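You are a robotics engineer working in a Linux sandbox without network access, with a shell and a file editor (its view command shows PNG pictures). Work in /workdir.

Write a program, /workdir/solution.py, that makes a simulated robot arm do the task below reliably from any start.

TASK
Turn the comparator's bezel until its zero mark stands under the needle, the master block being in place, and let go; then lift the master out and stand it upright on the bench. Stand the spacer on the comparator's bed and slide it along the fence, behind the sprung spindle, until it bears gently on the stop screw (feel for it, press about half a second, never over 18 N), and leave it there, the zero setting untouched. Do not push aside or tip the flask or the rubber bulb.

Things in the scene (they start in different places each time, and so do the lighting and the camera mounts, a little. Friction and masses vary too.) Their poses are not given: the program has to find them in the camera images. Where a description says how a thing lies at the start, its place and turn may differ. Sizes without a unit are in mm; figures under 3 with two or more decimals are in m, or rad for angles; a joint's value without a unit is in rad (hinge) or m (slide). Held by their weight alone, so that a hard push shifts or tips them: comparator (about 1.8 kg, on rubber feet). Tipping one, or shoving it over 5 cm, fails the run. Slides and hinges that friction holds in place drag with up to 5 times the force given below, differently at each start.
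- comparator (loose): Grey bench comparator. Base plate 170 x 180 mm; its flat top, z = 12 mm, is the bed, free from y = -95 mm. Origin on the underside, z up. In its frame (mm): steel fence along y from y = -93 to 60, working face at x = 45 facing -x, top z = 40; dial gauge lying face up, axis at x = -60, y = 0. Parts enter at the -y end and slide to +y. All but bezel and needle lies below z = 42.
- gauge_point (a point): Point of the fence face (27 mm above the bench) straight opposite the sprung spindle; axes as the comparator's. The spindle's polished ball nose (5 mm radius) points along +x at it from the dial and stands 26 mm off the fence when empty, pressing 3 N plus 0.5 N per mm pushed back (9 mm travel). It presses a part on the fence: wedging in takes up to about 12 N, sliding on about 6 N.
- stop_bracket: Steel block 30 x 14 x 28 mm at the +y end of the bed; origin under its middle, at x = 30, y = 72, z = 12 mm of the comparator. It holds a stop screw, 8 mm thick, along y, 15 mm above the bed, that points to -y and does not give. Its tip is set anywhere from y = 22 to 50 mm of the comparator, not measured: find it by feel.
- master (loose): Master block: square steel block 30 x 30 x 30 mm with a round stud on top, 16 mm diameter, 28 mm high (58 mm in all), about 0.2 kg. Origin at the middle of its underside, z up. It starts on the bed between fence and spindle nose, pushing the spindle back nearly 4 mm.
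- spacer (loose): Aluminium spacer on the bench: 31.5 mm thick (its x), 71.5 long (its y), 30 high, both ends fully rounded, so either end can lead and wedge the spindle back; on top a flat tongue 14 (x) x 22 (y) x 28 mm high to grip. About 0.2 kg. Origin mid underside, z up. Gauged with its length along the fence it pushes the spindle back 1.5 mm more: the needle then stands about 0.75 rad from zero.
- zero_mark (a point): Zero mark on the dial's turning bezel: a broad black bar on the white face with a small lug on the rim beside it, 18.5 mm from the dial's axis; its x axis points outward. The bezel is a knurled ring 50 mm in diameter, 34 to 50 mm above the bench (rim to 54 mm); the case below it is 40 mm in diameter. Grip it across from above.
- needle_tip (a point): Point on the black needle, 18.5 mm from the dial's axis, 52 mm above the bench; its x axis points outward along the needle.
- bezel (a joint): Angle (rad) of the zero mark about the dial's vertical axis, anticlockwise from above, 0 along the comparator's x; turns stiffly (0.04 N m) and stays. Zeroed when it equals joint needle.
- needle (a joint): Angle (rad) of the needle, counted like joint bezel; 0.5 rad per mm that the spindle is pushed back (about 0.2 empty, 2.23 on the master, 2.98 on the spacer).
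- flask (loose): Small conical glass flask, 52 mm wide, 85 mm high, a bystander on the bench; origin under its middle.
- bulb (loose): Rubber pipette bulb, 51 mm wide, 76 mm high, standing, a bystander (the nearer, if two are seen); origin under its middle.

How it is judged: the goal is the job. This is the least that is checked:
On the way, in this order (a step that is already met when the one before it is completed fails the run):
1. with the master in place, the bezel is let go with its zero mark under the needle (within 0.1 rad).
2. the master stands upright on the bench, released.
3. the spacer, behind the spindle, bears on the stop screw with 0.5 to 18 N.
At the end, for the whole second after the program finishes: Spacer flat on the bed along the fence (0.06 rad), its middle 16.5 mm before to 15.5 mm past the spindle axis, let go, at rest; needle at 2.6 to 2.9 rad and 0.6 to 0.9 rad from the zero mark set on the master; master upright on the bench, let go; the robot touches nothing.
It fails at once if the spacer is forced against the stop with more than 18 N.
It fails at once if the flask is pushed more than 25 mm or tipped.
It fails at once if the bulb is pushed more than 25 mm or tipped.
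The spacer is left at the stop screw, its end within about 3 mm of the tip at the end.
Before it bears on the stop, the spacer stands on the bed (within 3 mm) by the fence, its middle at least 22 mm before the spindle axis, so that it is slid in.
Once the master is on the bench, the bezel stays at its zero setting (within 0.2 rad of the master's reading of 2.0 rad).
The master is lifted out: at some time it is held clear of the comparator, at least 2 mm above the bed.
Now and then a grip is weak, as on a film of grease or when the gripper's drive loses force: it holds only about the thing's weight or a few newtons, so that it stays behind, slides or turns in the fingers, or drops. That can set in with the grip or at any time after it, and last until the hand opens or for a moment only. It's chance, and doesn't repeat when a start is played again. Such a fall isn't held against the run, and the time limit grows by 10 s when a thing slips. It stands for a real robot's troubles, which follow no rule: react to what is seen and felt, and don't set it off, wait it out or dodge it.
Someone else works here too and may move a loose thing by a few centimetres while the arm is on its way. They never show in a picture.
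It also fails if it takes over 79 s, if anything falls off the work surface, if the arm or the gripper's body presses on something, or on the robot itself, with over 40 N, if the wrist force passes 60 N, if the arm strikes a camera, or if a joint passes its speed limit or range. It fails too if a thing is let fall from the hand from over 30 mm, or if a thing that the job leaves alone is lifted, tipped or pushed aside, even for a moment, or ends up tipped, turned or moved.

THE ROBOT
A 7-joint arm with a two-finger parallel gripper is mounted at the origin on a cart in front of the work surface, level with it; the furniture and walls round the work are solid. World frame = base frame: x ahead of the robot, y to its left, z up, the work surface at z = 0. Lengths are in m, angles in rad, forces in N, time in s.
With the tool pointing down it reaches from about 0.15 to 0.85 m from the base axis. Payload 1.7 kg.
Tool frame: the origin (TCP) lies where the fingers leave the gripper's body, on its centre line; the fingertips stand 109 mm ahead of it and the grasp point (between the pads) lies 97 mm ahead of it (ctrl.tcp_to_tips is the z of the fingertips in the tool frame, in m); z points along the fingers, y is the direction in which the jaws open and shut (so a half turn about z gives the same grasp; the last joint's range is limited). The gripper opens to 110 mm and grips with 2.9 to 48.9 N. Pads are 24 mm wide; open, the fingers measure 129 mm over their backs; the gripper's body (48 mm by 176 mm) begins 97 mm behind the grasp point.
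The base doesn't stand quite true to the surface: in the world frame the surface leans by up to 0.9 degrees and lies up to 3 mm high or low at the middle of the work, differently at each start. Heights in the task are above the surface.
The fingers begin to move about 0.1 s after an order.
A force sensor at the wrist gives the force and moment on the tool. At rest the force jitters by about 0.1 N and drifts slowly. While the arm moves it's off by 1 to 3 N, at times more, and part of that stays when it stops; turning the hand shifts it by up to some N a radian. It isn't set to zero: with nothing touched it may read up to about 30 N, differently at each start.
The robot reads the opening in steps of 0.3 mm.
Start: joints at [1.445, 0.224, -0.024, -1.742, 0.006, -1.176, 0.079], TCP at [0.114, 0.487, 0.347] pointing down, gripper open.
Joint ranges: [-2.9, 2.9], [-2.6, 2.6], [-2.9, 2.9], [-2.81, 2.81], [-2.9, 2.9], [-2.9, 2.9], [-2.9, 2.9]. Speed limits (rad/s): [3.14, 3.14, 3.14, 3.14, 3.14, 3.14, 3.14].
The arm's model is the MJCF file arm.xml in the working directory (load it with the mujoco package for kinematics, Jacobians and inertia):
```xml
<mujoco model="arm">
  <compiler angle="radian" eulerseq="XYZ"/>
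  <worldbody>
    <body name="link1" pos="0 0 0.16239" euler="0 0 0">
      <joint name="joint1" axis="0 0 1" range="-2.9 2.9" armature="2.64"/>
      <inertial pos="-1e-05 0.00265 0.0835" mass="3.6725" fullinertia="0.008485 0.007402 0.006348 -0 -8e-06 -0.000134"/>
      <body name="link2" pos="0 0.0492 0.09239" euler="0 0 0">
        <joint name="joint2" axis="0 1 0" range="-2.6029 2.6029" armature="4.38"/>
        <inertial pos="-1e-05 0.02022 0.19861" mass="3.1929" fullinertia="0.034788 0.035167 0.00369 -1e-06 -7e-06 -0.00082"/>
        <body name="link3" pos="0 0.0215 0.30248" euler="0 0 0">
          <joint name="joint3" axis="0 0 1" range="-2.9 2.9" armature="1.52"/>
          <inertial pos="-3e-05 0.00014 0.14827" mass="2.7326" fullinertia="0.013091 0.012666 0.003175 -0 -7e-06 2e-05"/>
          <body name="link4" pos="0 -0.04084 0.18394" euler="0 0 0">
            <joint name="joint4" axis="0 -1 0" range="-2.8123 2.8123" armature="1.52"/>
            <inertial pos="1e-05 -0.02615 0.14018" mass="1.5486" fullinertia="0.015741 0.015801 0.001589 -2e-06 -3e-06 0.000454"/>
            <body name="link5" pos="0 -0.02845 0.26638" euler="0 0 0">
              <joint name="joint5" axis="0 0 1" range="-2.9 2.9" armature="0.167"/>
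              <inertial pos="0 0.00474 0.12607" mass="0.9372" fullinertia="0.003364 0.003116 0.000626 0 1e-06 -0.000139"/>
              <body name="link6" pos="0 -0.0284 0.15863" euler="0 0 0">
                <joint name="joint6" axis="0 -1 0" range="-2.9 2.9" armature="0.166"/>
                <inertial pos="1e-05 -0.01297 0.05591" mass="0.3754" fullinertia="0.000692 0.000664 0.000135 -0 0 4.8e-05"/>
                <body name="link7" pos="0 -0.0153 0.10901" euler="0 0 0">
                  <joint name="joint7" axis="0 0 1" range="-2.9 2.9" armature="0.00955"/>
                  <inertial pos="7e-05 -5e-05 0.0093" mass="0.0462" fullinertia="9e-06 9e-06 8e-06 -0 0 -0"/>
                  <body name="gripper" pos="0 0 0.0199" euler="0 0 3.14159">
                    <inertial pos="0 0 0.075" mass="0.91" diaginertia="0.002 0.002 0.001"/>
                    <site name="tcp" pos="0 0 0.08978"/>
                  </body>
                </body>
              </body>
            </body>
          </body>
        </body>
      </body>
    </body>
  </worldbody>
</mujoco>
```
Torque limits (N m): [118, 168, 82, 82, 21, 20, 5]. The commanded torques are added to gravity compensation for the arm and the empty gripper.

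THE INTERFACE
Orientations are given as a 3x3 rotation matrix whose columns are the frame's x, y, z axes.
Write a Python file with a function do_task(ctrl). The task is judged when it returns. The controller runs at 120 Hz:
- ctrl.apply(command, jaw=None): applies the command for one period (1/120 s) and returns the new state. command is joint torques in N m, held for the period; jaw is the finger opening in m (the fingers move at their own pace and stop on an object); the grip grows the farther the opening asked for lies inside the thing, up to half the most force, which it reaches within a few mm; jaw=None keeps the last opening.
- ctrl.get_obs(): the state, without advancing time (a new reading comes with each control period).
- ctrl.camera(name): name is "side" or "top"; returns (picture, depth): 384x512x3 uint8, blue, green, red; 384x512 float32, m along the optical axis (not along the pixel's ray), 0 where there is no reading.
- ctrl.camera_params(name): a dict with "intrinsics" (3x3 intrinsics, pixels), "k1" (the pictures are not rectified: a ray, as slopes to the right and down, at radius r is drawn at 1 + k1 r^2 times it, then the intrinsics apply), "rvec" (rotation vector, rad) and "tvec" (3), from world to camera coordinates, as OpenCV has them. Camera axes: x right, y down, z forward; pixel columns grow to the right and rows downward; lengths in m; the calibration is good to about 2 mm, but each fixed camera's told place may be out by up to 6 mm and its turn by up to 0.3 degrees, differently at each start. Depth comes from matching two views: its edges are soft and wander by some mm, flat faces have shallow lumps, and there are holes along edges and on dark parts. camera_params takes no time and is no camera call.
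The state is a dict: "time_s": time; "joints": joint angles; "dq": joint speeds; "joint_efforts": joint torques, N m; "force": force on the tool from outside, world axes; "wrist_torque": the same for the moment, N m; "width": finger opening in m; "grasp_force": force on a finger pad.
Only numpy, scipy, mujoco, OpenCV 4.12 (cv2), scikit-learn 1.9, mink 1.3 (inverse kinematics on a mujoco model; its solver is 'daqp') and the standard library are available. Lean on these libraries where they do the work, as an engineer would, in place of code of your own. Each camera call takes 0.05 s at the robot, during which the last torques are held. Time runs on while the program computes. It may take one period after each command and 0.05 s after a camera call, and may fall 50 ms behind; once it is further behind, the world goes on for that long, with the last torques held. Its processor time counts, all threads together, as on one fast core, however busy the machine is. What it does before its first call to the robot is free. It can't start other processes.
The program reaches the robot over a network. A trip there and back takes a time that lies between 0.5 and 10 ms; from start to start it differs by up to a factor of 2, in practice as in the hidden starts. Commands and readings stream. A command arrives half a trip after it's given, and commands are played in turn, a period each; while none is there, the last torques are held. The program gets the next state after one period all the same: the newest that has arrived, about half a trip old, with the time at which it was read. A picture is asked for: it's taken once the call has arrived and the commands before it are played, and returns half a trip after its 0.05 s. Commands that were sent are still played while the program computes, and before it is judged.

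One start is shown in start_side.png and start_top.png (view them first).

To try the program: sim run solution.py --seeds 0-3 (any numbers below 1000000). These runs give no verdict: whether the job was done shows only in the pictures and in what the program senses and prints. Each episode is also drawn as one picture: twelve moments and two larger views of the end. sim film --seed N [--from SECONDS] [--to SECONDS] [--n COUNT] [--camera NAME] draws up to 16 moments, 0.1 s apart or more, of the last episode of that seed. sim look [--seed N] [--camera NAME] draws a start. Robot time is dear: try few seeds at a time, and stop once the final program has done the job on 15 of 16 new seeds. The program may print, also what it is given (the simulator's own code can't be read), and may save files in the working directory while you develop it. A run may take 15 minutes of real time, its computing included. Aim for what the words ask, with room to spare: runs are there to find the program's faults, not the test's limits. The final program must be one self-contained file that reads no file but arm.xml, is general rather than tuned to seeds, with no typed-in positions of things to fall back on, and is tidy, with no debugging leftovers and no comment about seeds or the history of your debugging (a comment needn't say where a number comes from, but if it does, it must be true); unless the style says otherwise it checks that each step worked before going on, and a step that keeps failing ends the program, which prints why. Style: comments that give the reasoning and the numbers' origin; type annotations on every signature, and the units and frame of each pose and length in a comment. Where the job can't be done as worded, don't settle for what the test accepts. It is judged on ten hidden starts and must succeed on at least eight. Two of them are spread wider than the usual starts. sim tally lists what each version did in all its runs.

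View /workdir/start_side.png

View /workdir/start_top.png

```bash
cd /workdir; ls -la; cat arm.xml | head -5; sim --help; sim run --help; sim look --help; sim film --help; nproc; python -V
```

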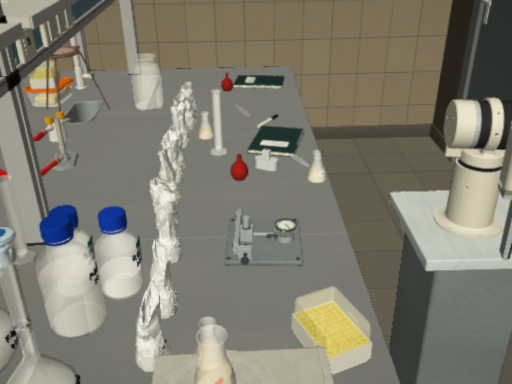

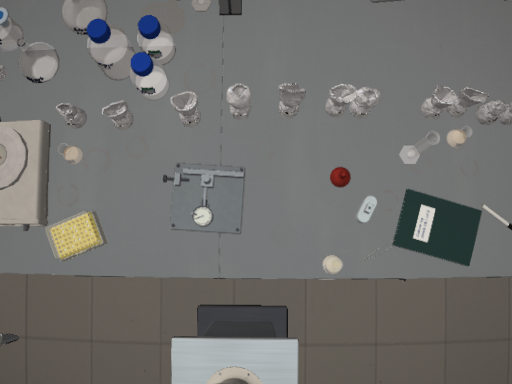

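```text
total 448
drwxr-xr-x  3 agent agent   4096 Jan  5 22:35 .
drwxr-xr-x 23 root  root    4096 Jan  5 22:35 ..
-rw-r--r--  1 agent agent   2395 Jan  1  1970 arm.xml
drwxr-xr-x  2 agent agent   4096 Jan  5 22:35 pics
-rw-r--r--  1 agent agent 251649 Jan  1  1970 start_side.png
-rw-r--r--  1 agent agent 185698 Jan  1  1970 start_top.png
<mujoco model="arm">
  <compiler angle="radian" eulerseq="XYZ"/>
  <worldbody>
    <body name="link1" pos="0 0 0.16239" euler="0 0 0">
      <joint name="joint1" axis="0 0 1" range="-2.9 2.9" armature="2.64"/>
usage: sim [-h] {run,look,film,tally} ...

positional arguments:
  {run,look,film,tally}

options:
  -h, --help            show this help message and exit
usage: sim run [-h] [--seeds SEEDS] [--film] program

positional arguments:
  program

options:
  -h, --help     show this help message and exit
  --seeds SEEDS
  --film
usage: sim look [-h] [--seed SEED] [--camera CAMERA]

options:
  -h, --help       show this help message and exit
  --seed SEED
  --camera CAMERA
usage: sim film [-h] [--seed SEED] [--from START] [--to STOP] [--n N]
                [--camera CAMERA]

options:
  -h, --help       show this help message and exit
  --seed SEED
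  --from START
  --to STOP
  --n N
  --camera CAMERA
4
Python 3.13.15
```

```bash
cd /workdir; mkdir -p data; cat > grab.py <<'E'
import numpy as np, pickle, time, os
def do_task(ctrl):
    o=ctrl.get_obs(); print(o, ctrl.tcp_to_tips, [a for a in dir(ctrl) if not a.startswith('_')])
    d={'obs':o}
    for n in ('top','side'):
        d[n]=[ctrl.camera(n) for _ in range(4)]
        d[n+'_p']=ctrl.camera_params(n)
    print(d['top_p'],d['side_p'])
    k=len(os.listdir('data'))
    pickle.dump(d,open('data/g%d.pkl'%time.time_ns(),'wb'))
E
time sim run grab.py --seeds 0-0; ls data pics; sim look --seed 1; sim tally
```

```text
seed 0: ran (1.74 s)
  peaks (forces smoothed over 0.04 s; joint_speed as a share of its limit): {'wrist_N': 0.01, 'joint_speed': 0.0}
  printed:
    {'time_s': 0.0, 'joints': array([ 1.44469181,  0.22427943, -0.02383529, -1.74297504,  0.00580211,
           -1.17577408,  0.07921572]), 'dq': array([-2.39971535e-03, -9.94787117e-04, -1.97816388e-03, -7.75864389e-05,
            1.12620474e-03,  3.67488446e-03,  3.62783019e-04]), 'joint_efforts': array([-5.57865927e-03, -1.87620906e+01, -7.87345734e-01,  1.03643971e+01,
           -4.73180812e-01,  4.36836758e-03,  4.10282952e-03]), 'force': array([  4.69050672,   8.88787278, -14.87906705]), 'wrist_torque': array([ 0.23115548, -0.28729913, -0.10091656]), 'grasp_force': 0.0, 'width': 0.11026} 0.1087 ['Unreachable', 'apply', 'camera', 'camera_params', 'get_obs', 'tcp_to_tips']
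    {'intrinsics': array([[543.17866389,   0.        , 254.90834301],
           [  0.        , 543.17866389, 200.95850633],
           [  0.        ,   0.        ,   1.        ]]), 'k1': -0.20492335316812835, 'rvec': array([ 2.16186227, -2.15692538,  0.1165409 ]), 'tvec': array([-0.02724539,  0.51821937,  1.32156615])} {'intrinsics': array([[536.25311245,   0.        , 253.8707957 ],
           [  0.        , 536.25311245, 190.07717443],
           [  0.        ,   0.        ,   1.        ]]), 'k1': 0.05432027055846121, 'rvec': array([ 0.05837789,  2.70276241, -1.58184299]), 'tvec': array([0.49761448, 0.07055489, 1.32810864])}
1 run
data:
g1799188557216475832.pkl

pics:
picture: /workdir/pics/look_1.png
version 1, grab.py: 1 runs, on seeds 0; peak wrist force 0 N, highest fall 0 mm, largest shift of a thing to be left alone 0 mm
The program as it stands hasn't run.

real	0m5.288s
user	0m0.023s
sys	0m0.000s
```

View /workdir/pics/look_1.png

```bash
cd /workdir; mv data/g*.pkl data/s0.pkl; cat > v.py <<'E'
import pickle,cv2,numpy as np
d=pickle.load(open('data/s0.pkl','rb'))
for n in ('top','side'):
    p=d[n+'_p'];R=cv2.Rodrigues(p['rvec'])[0];print(-R.T@p['tvec'],R)
    a=np.array([x[0] for x in d[n]]).astype(float);z=np.array([x[1] for x in d[n]])
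    print(a.std(0).mean(), np.median(z.std(0)))
im,z=d['top'][0]
c=cv2.resize(im[140:290,150:400],None,fx=5,fy=5,interpolation=cv2.INTER_CUBIC)
zz=z[140:290,150:400];m=np.median(zz)
zz=cv2.applyColorMap(np.clip((m-zz+0.02)/0.1*255,0,255).astype(np.uint8),cv2.COLORMAP_JET)
cv2.imwrite('pics/v.png',np.vstack([c,cv2.resize(zz,None,fx=5,fy=5,interpolation=0)]))
E
python v.py
```

View /workdir/pics/v.png

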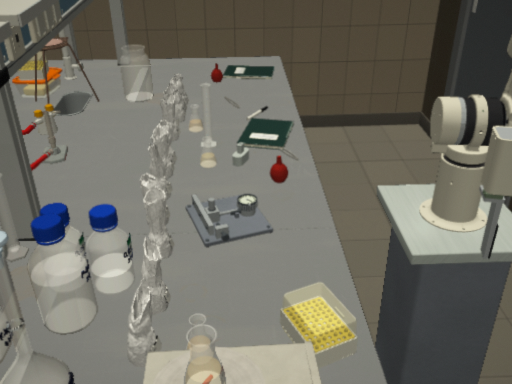

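```text
[ 0.36405755 -0.03510651  1.37188204] [[ 0.00265464 -0.99997578 -0.00643402]
 [-0.99346096 -0.00190284 -0.11415647]
 [ 0.11414146  0.00669499 -0.99344195]]
0.2886811456999714 0.003184808
[0.53109998 1.104408   0.71741655] [[-0.99926097  0.03691787 -0.01070422]
 [ 0.02741202  0.48920759 -0.87173649]
 [-0.02694607 -0.87138568 -0.48985805]]
0.5983772064295766 0.0045177964
```

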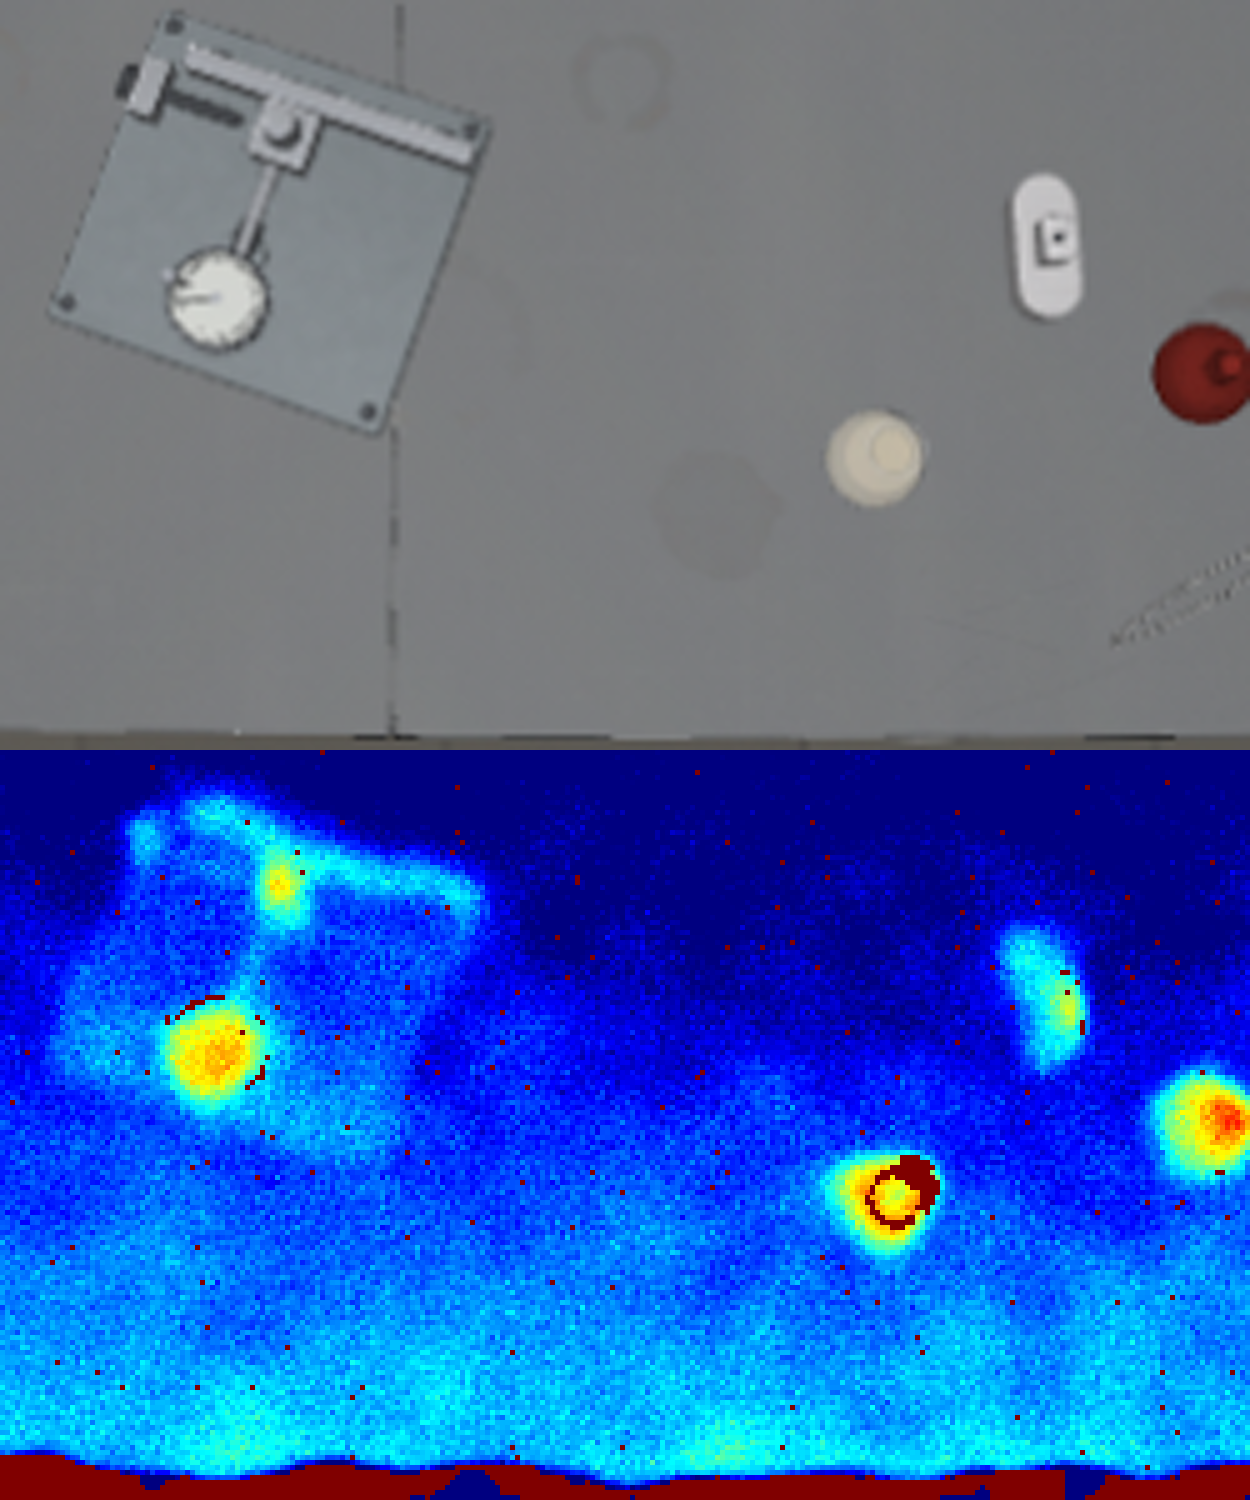

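```bash
cd /workdir; sed -i 's/range(4)/range(3)/; /print/d' grab.py; sed -i 's/    d={.obs.:o}/    d={}/' grab.py; cat grab.py; for s in $(seq 1 11); do sim run grab.py --seeds $s-$s | head -1; mv data/g*.pkl data/s$s.pkl; done
cat > v.py <<'E'
import pickle,cv2,numpy as np
T=[];S=[]
for s in range(12):
    d=pickle.load(open(f'data/s{s}.pkl','rb'))
    for n in ('top','side'):
        p=d[n+'_p'];R=cv2.Rodrigues(p['rvec'])[0];print(np.round(-R.T@p['tvec'],3),round(p['k1'],2),round(p['intrinsics'][0,0]),end=' ')
    print()
    T.append(d['top'][0][0]);S.append(d['side'][0][0])
for n,L in (('t',T),('s',S)):
    cv2.imwrite(f'pics/{n}.png',np.vstack([np.hstack(L[i:i+3]) for i in range(0,12,3)]))
E
python v.py
```

View /workdir/pics/t.png

View /workdir/pics/s.png

```text
import numpy as np, pickle, time, os
def do_task(ctrl):
    d={}
    for n in ('top','side'):
        d[n]=[ctrl.camera(n) for _ in range(3)]
        d[n+'_p']=ctrl.camera_params(n)
    k=len(os.listdir('data'))
    pickle.dump(d,open('data/g%d.pkl'%time.time_ns(),'wb'))
seed 1: ran (1.62 s)
seed 2: ran (1.63 s)
seed 3: ran (1.62 s)
seed 4: ran (1.62 s)
seed 5: ran (1.62 s)
seed 6: ran (1.62 s)
seed 7: ran (1.62 s)
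seed 8: ran (1.63 s)
seed 9: ran (1.63 s)
seed 10: ran (1.62 s)
seed 11: ran (1.62 s)
[ 0.364 -0.035  1.372] -0.2 543 [0.531 1.104 0.717] 0.05 536 
[ 0.38  -0.033  1.366] -0.2 543 [0.558 1.116 0.727] 0.05 536 
[ 0.346 -0.056  1.392] -0.2 543 [0.552 1.103 0.735] 0.05 536 
[ 0.344 -0.048  1.384] -0.2 543 [0.52  1.105 0.723] 0.05 536 
[ 0.377 -0.032  1.365] -0.2 543 [0.545 1.119 0.729] 0.05 536 
[ 0.339 -0.054  1.392] -0.2 543 [0.561 1.097 0.727] 0.05 536 
[ 0.362 -0.057  1.394] -0.2 543 [0.541 1.103 0.736] 0.05 536 
[ 0.355 -0.041  1.361] -0.2 543 [0.527 1.082 0.714] 0.05 536 
[ 0.346 -0.027  1.384] -0.2 543 [0.562 1.12  0.719] 0.05 536 
[ 0.35  -0.033  1.392] -0.2 543 [0.556 1.095 0.706] 0.05 536 
[ 0.367 -0.048  1.398] -0.2 543 [0.553 1.127 0.713] 0.05 536 
[ 0.333 -0.031  1.359] -0.2 543 [0.532 1.111 0.702] 0.05 536
```

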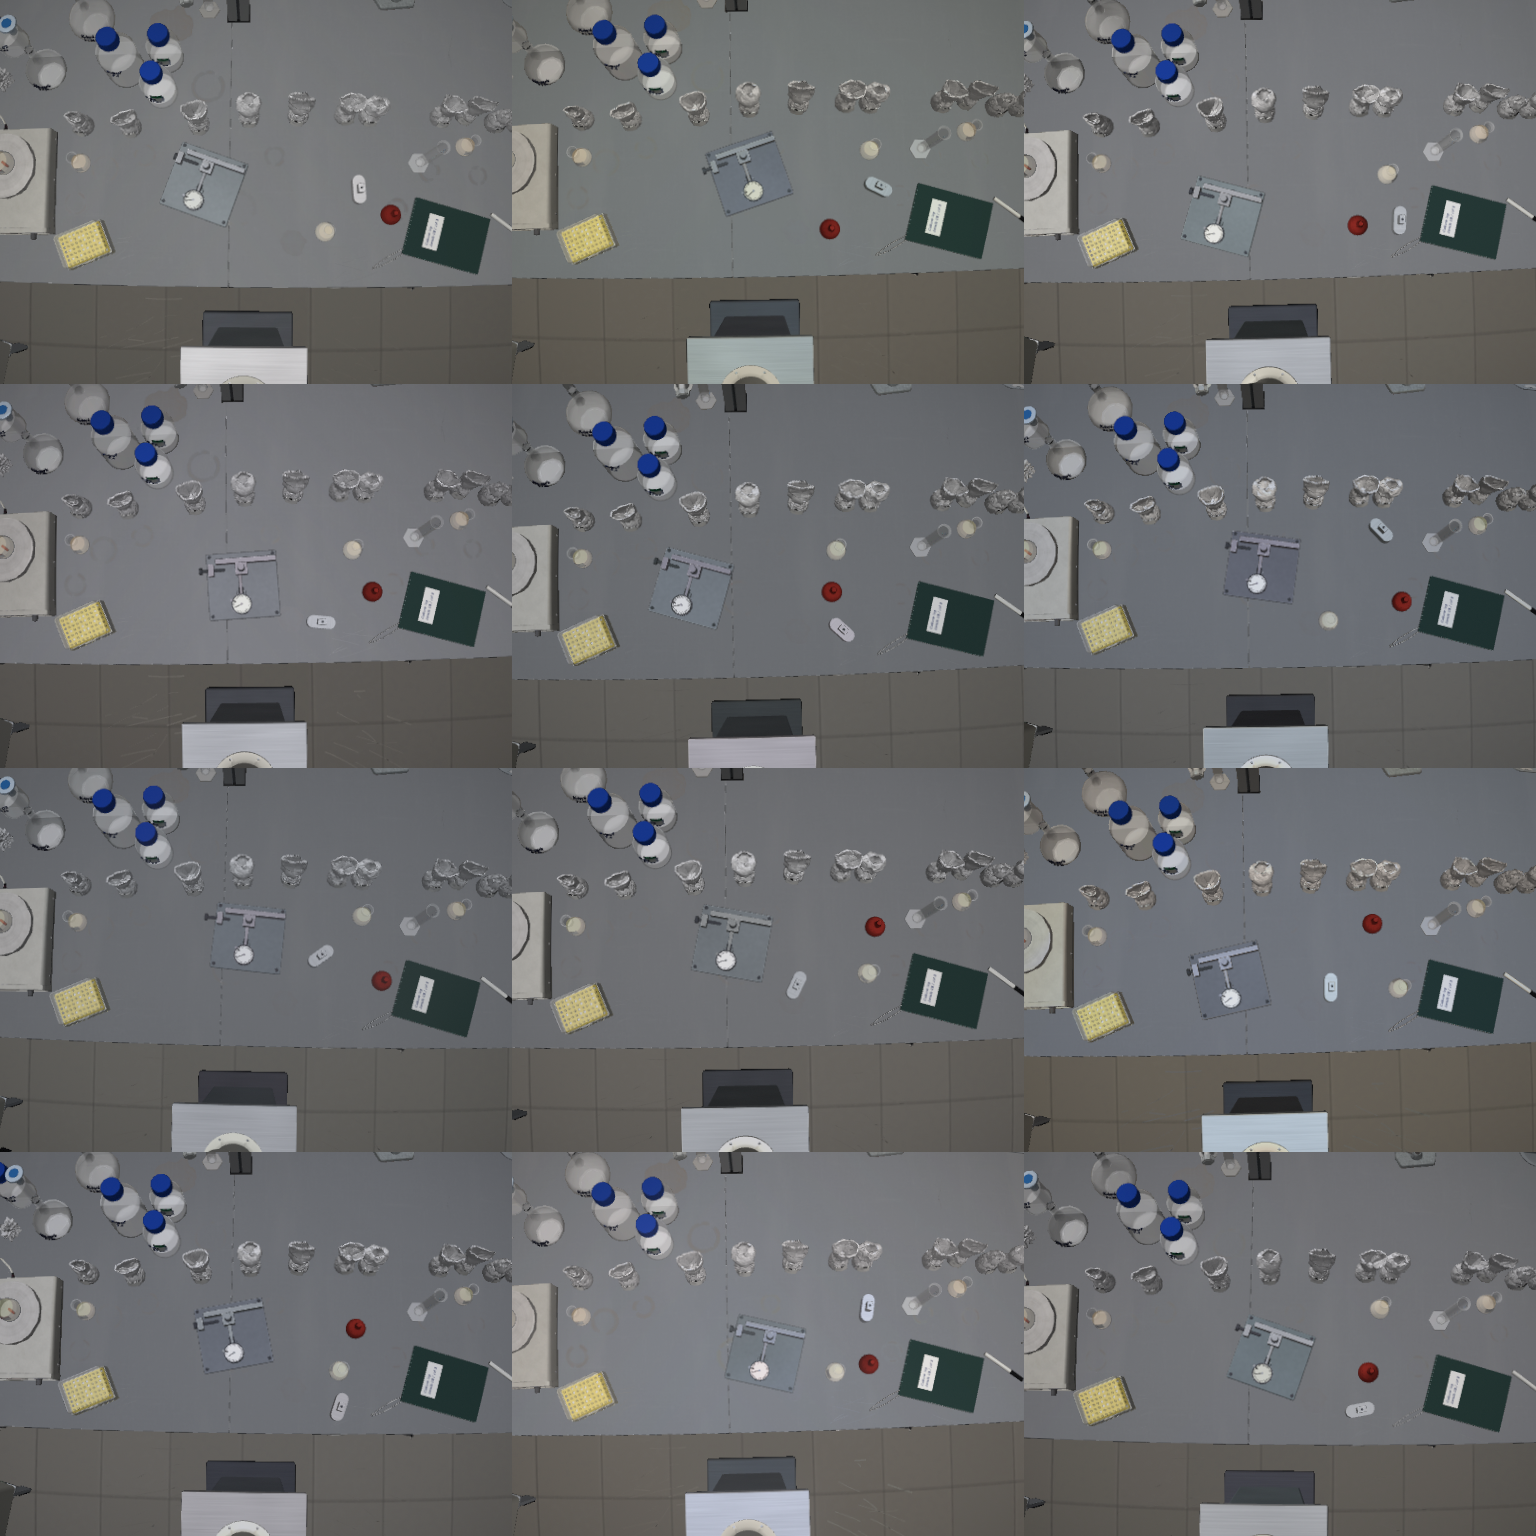

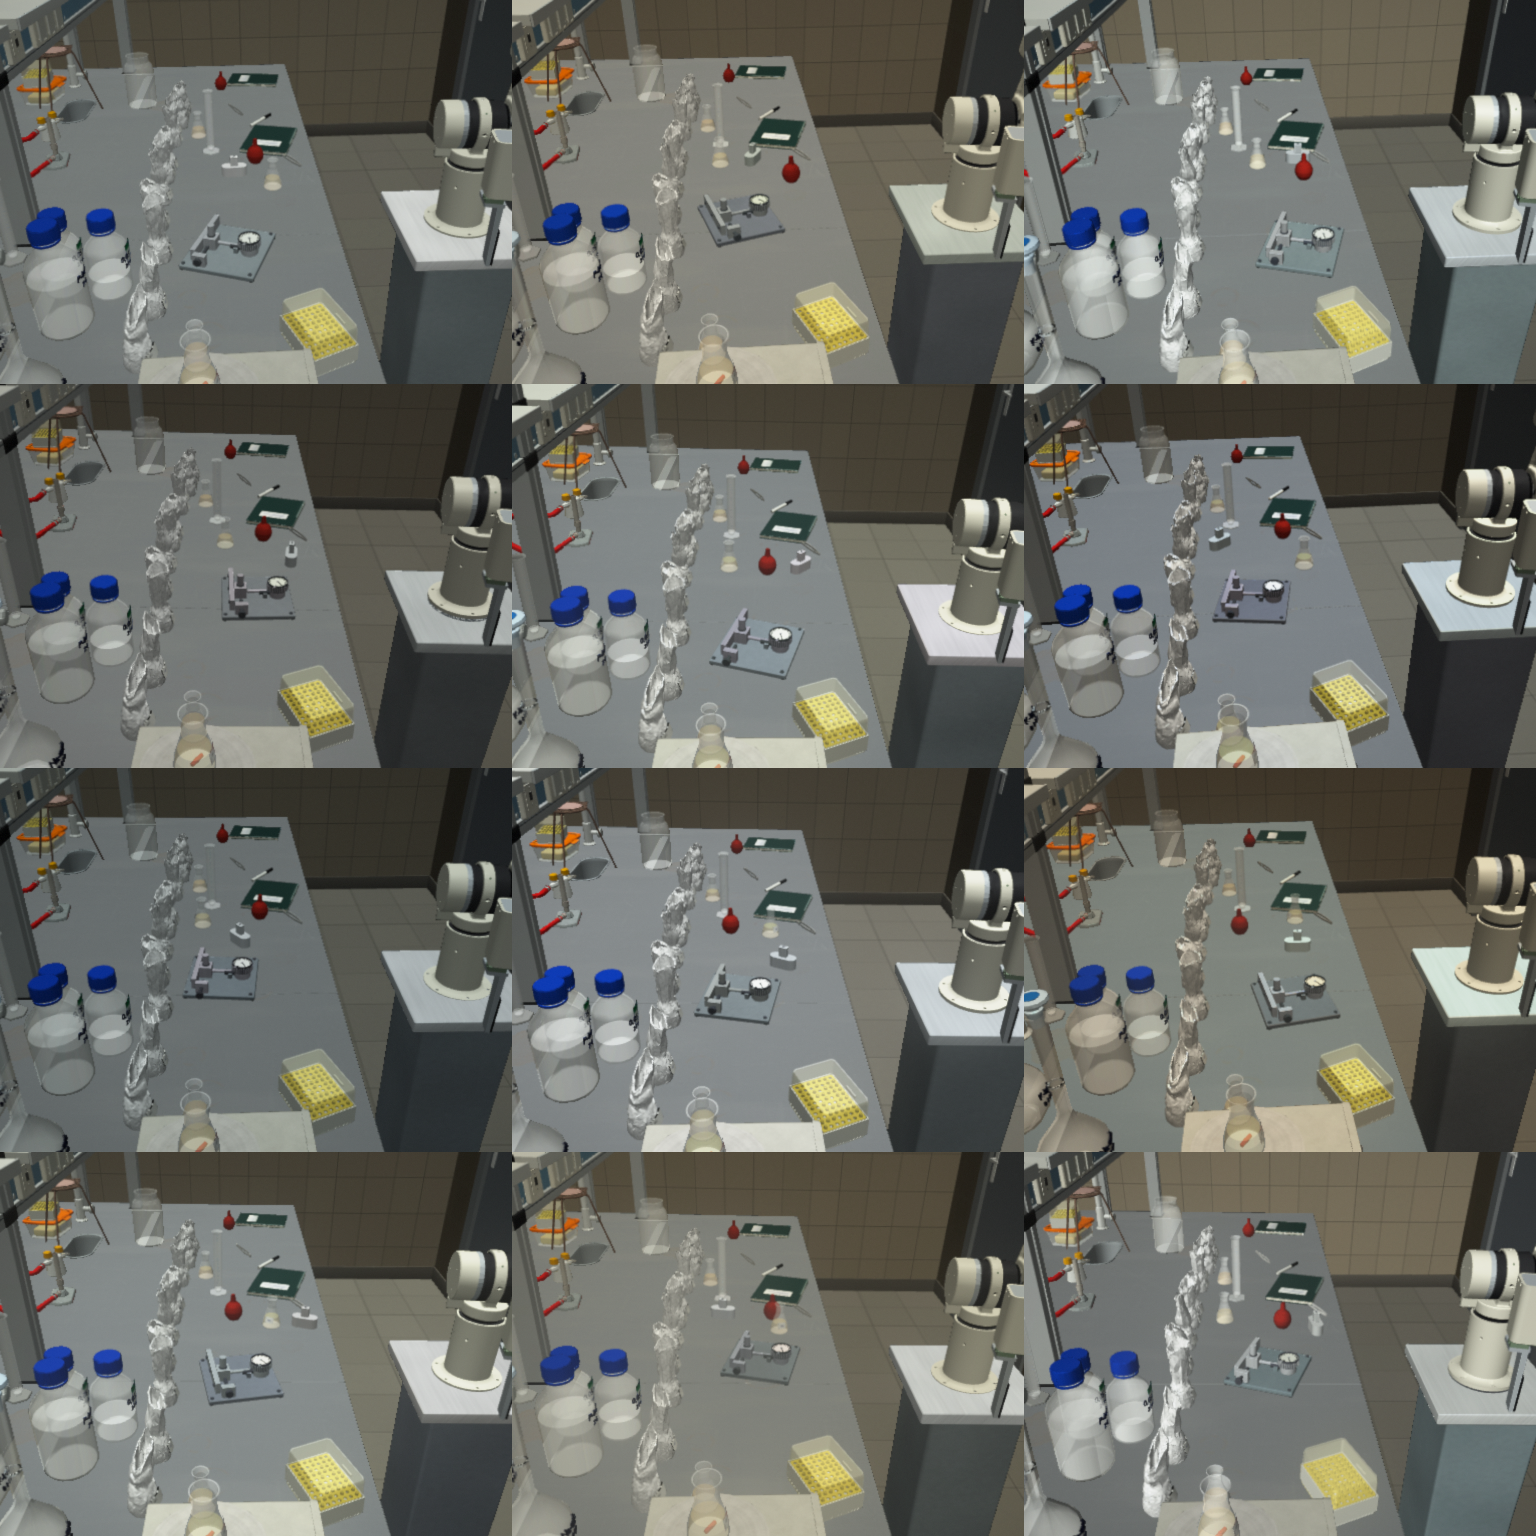

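```bash
cd /workdir; cat > vis0.py <<'E'
import pickle,cv2,numpy as np
class Cam:
    def __init__(s,p):
        s.K=p['intrinsics'];s.k1=p['k1'];s.R=cv2.Rodrigues(p['rvec'])[0];s.t=p['tvec'];s.c=-s.R.T@s.t
        u,v=np.meshgrid(np.arange(512.),np.arange(384.))
        n=cv2.undistortPointsIter(np.stack([u,v],-1).reshape(-1,1,2),s.K,np.array([s.k1,0,0,0]),None,None,(3,30,1e-9)).reshape(384,512,2)
        s.rays=np.dstack([n,np.ones((384,512))])@s.R
    def proj(s,P):
        c=P@s.R.T+s.t;n=c[...,:2]/c[...,2:];n=n*(1+s.k1*(n**2).sum(-1,keepdims=True))
        return n*s.K[0,0]+s.K[:2,2]
    def ortho(s,im,c,half,res,z):
        g=np.arange(half,-half,-res);X,Y=np.meshgrid(g+c[0],g+c[1],indexing='ij')
        uv=s.proj(np.dstack([X,Y,X*0+z])).astype(np.float32)
        return cv2.remap(im,uv,None,cv2.INTER_CUBIC)
E
cat > v.py <<'E'
from vis0 import *
A=[];B=[];H=[]
for s in range(12):
    d=pickle.load(open(f'data/s{s}.pkl','rb'));c=Cam(d['top_p'])
    im=np.mean([x[0] for x in d['top']],0).astype(np.float32)
    out=[]
    for n in ('side','top'):
        cc=Cam(d[n+'_p'])
        z=np.median([x[1] for x in d[n]],0);P=cc.c+cc.rays*z[...,None]
        m=(P[...,0]>.33)&(P[...,0]<.7)&(abs(P[...,1]+.05)<.4)&(abs(P[...,2])<.02)
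        Q=P[m];M=np.c_[Q[:,0]-.5,Q[:,1],np.ones(len(Q))];k=np.ones(len(Q),bool)
        for t in (.008,.006,.005,.005,.005):
            w=np.linalg.lstsq(M[k],Q[k,2],rcond=None)[0];k=abs(M@w-Q[:,2])<t
        out.append(np.round(w*1000,1))
    h=P[...,2]-(w[0]*(P[...,0]-.5)+w[1]*P[...,1]+w[2])
    g=cv2.GaussianBlur(im.mean(2),(0,0),4)*((abs(P[...,1])<.17)&(P[...,0]>.33)&(P[...,0]<.62)&(h>.035))
    i=np.unravel_index(g.argmax(),g.shape);r=c.rays[i];p=c.c+r*(.052-c.c[2])/r[2];print(s,p.round(3),out)
    A.append(c.ortho(im,p,.036,.0002,.052));B.append(c.ortho(im,p+[.06,0,0],.13,.00052,.04)*1.4)
    if s<4:H.append(cv2.resize(cv2.applyColorMap(np.clip((h+.01)/.2*255,0,255).astype(np.uint8),2)[60:300,60:500],None,fx=2,fy=2,interpolation=0))
cv2.imwrite('pics/a.png',np.vstack([np.hstack(A[i:i+4]) for i in range(0,12,4)]))
cv2.imwrite('pics/b.png',np.vstack([np.hstack(B[i:i+3]) for i in range(0,12,3)]))
cv2.imwrite('pics/h.png',np.vstack([np.hstack(H[i:i+2]) for i in range(0,4,2)]))
E
python v.py 2>&1 | grep -v WARN
```

View /workdir/pics/a.png

View /workdir/pics/b.png

View /workdir/pics/h.png

```text
0 [0.518 0.126 0.052] [array([-0.5, 11.3, -3.3]), array([-0.6,  9.7,  7.8])]
1 [ 0.51  -0.012  0.052] [array([-8.7, -2.5, -0.1]), array([-17.8,   1.2,  -2.8])]
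2 [0.424 0.125 0.052] [array([  5. ,  15.9, -11.9]), array([ 4.4, 13.2,  4.9])]
3 [ 0.451 -0.007  0.052] [array([11.8, -0. ,  4.5]), array([14.8, -0.1, -4.2])]
4 [0.481 0.163 0.052] [array([-8.9, -1.4,  4.2]), array([-12.6,  -3.3, -10.5])]
5 [0.512 0.013 0.052] [array([ 3.1, 13.3, -6.6]), array([ 0.4, 13.8,  1.7])]
6 [ 0.53  -0.019  0.052] [array([-8.9,  3.5,  4.2]), array([-6.5, -1.2,  6.3])]
7 [0.512 0.036 0.052] [array([ 8.4, 11.3, -0.5]), array([ 8.3, 10.2, -0.2])]
8 [0.44  0.069 0.052] [array([-6.6, -2.1,  3.7]), array([-7.1, -3.2,  2.1])]
9 [0.508 0.029 0.052] [array([-6.7, -1.8, -9.4]), array([-5.6, -6.2,  0.3])]
10 [ 0.457 -0.041  0.052] [array([-10.9,   8.9,  -4.5]), array([-13.3,   9.3,  -4.4])]
11 [0.466 0.004 0.052] [array([ 0.5, -2.2,  0.5]), array([ 3.4, -5.4, -2.8])]
```

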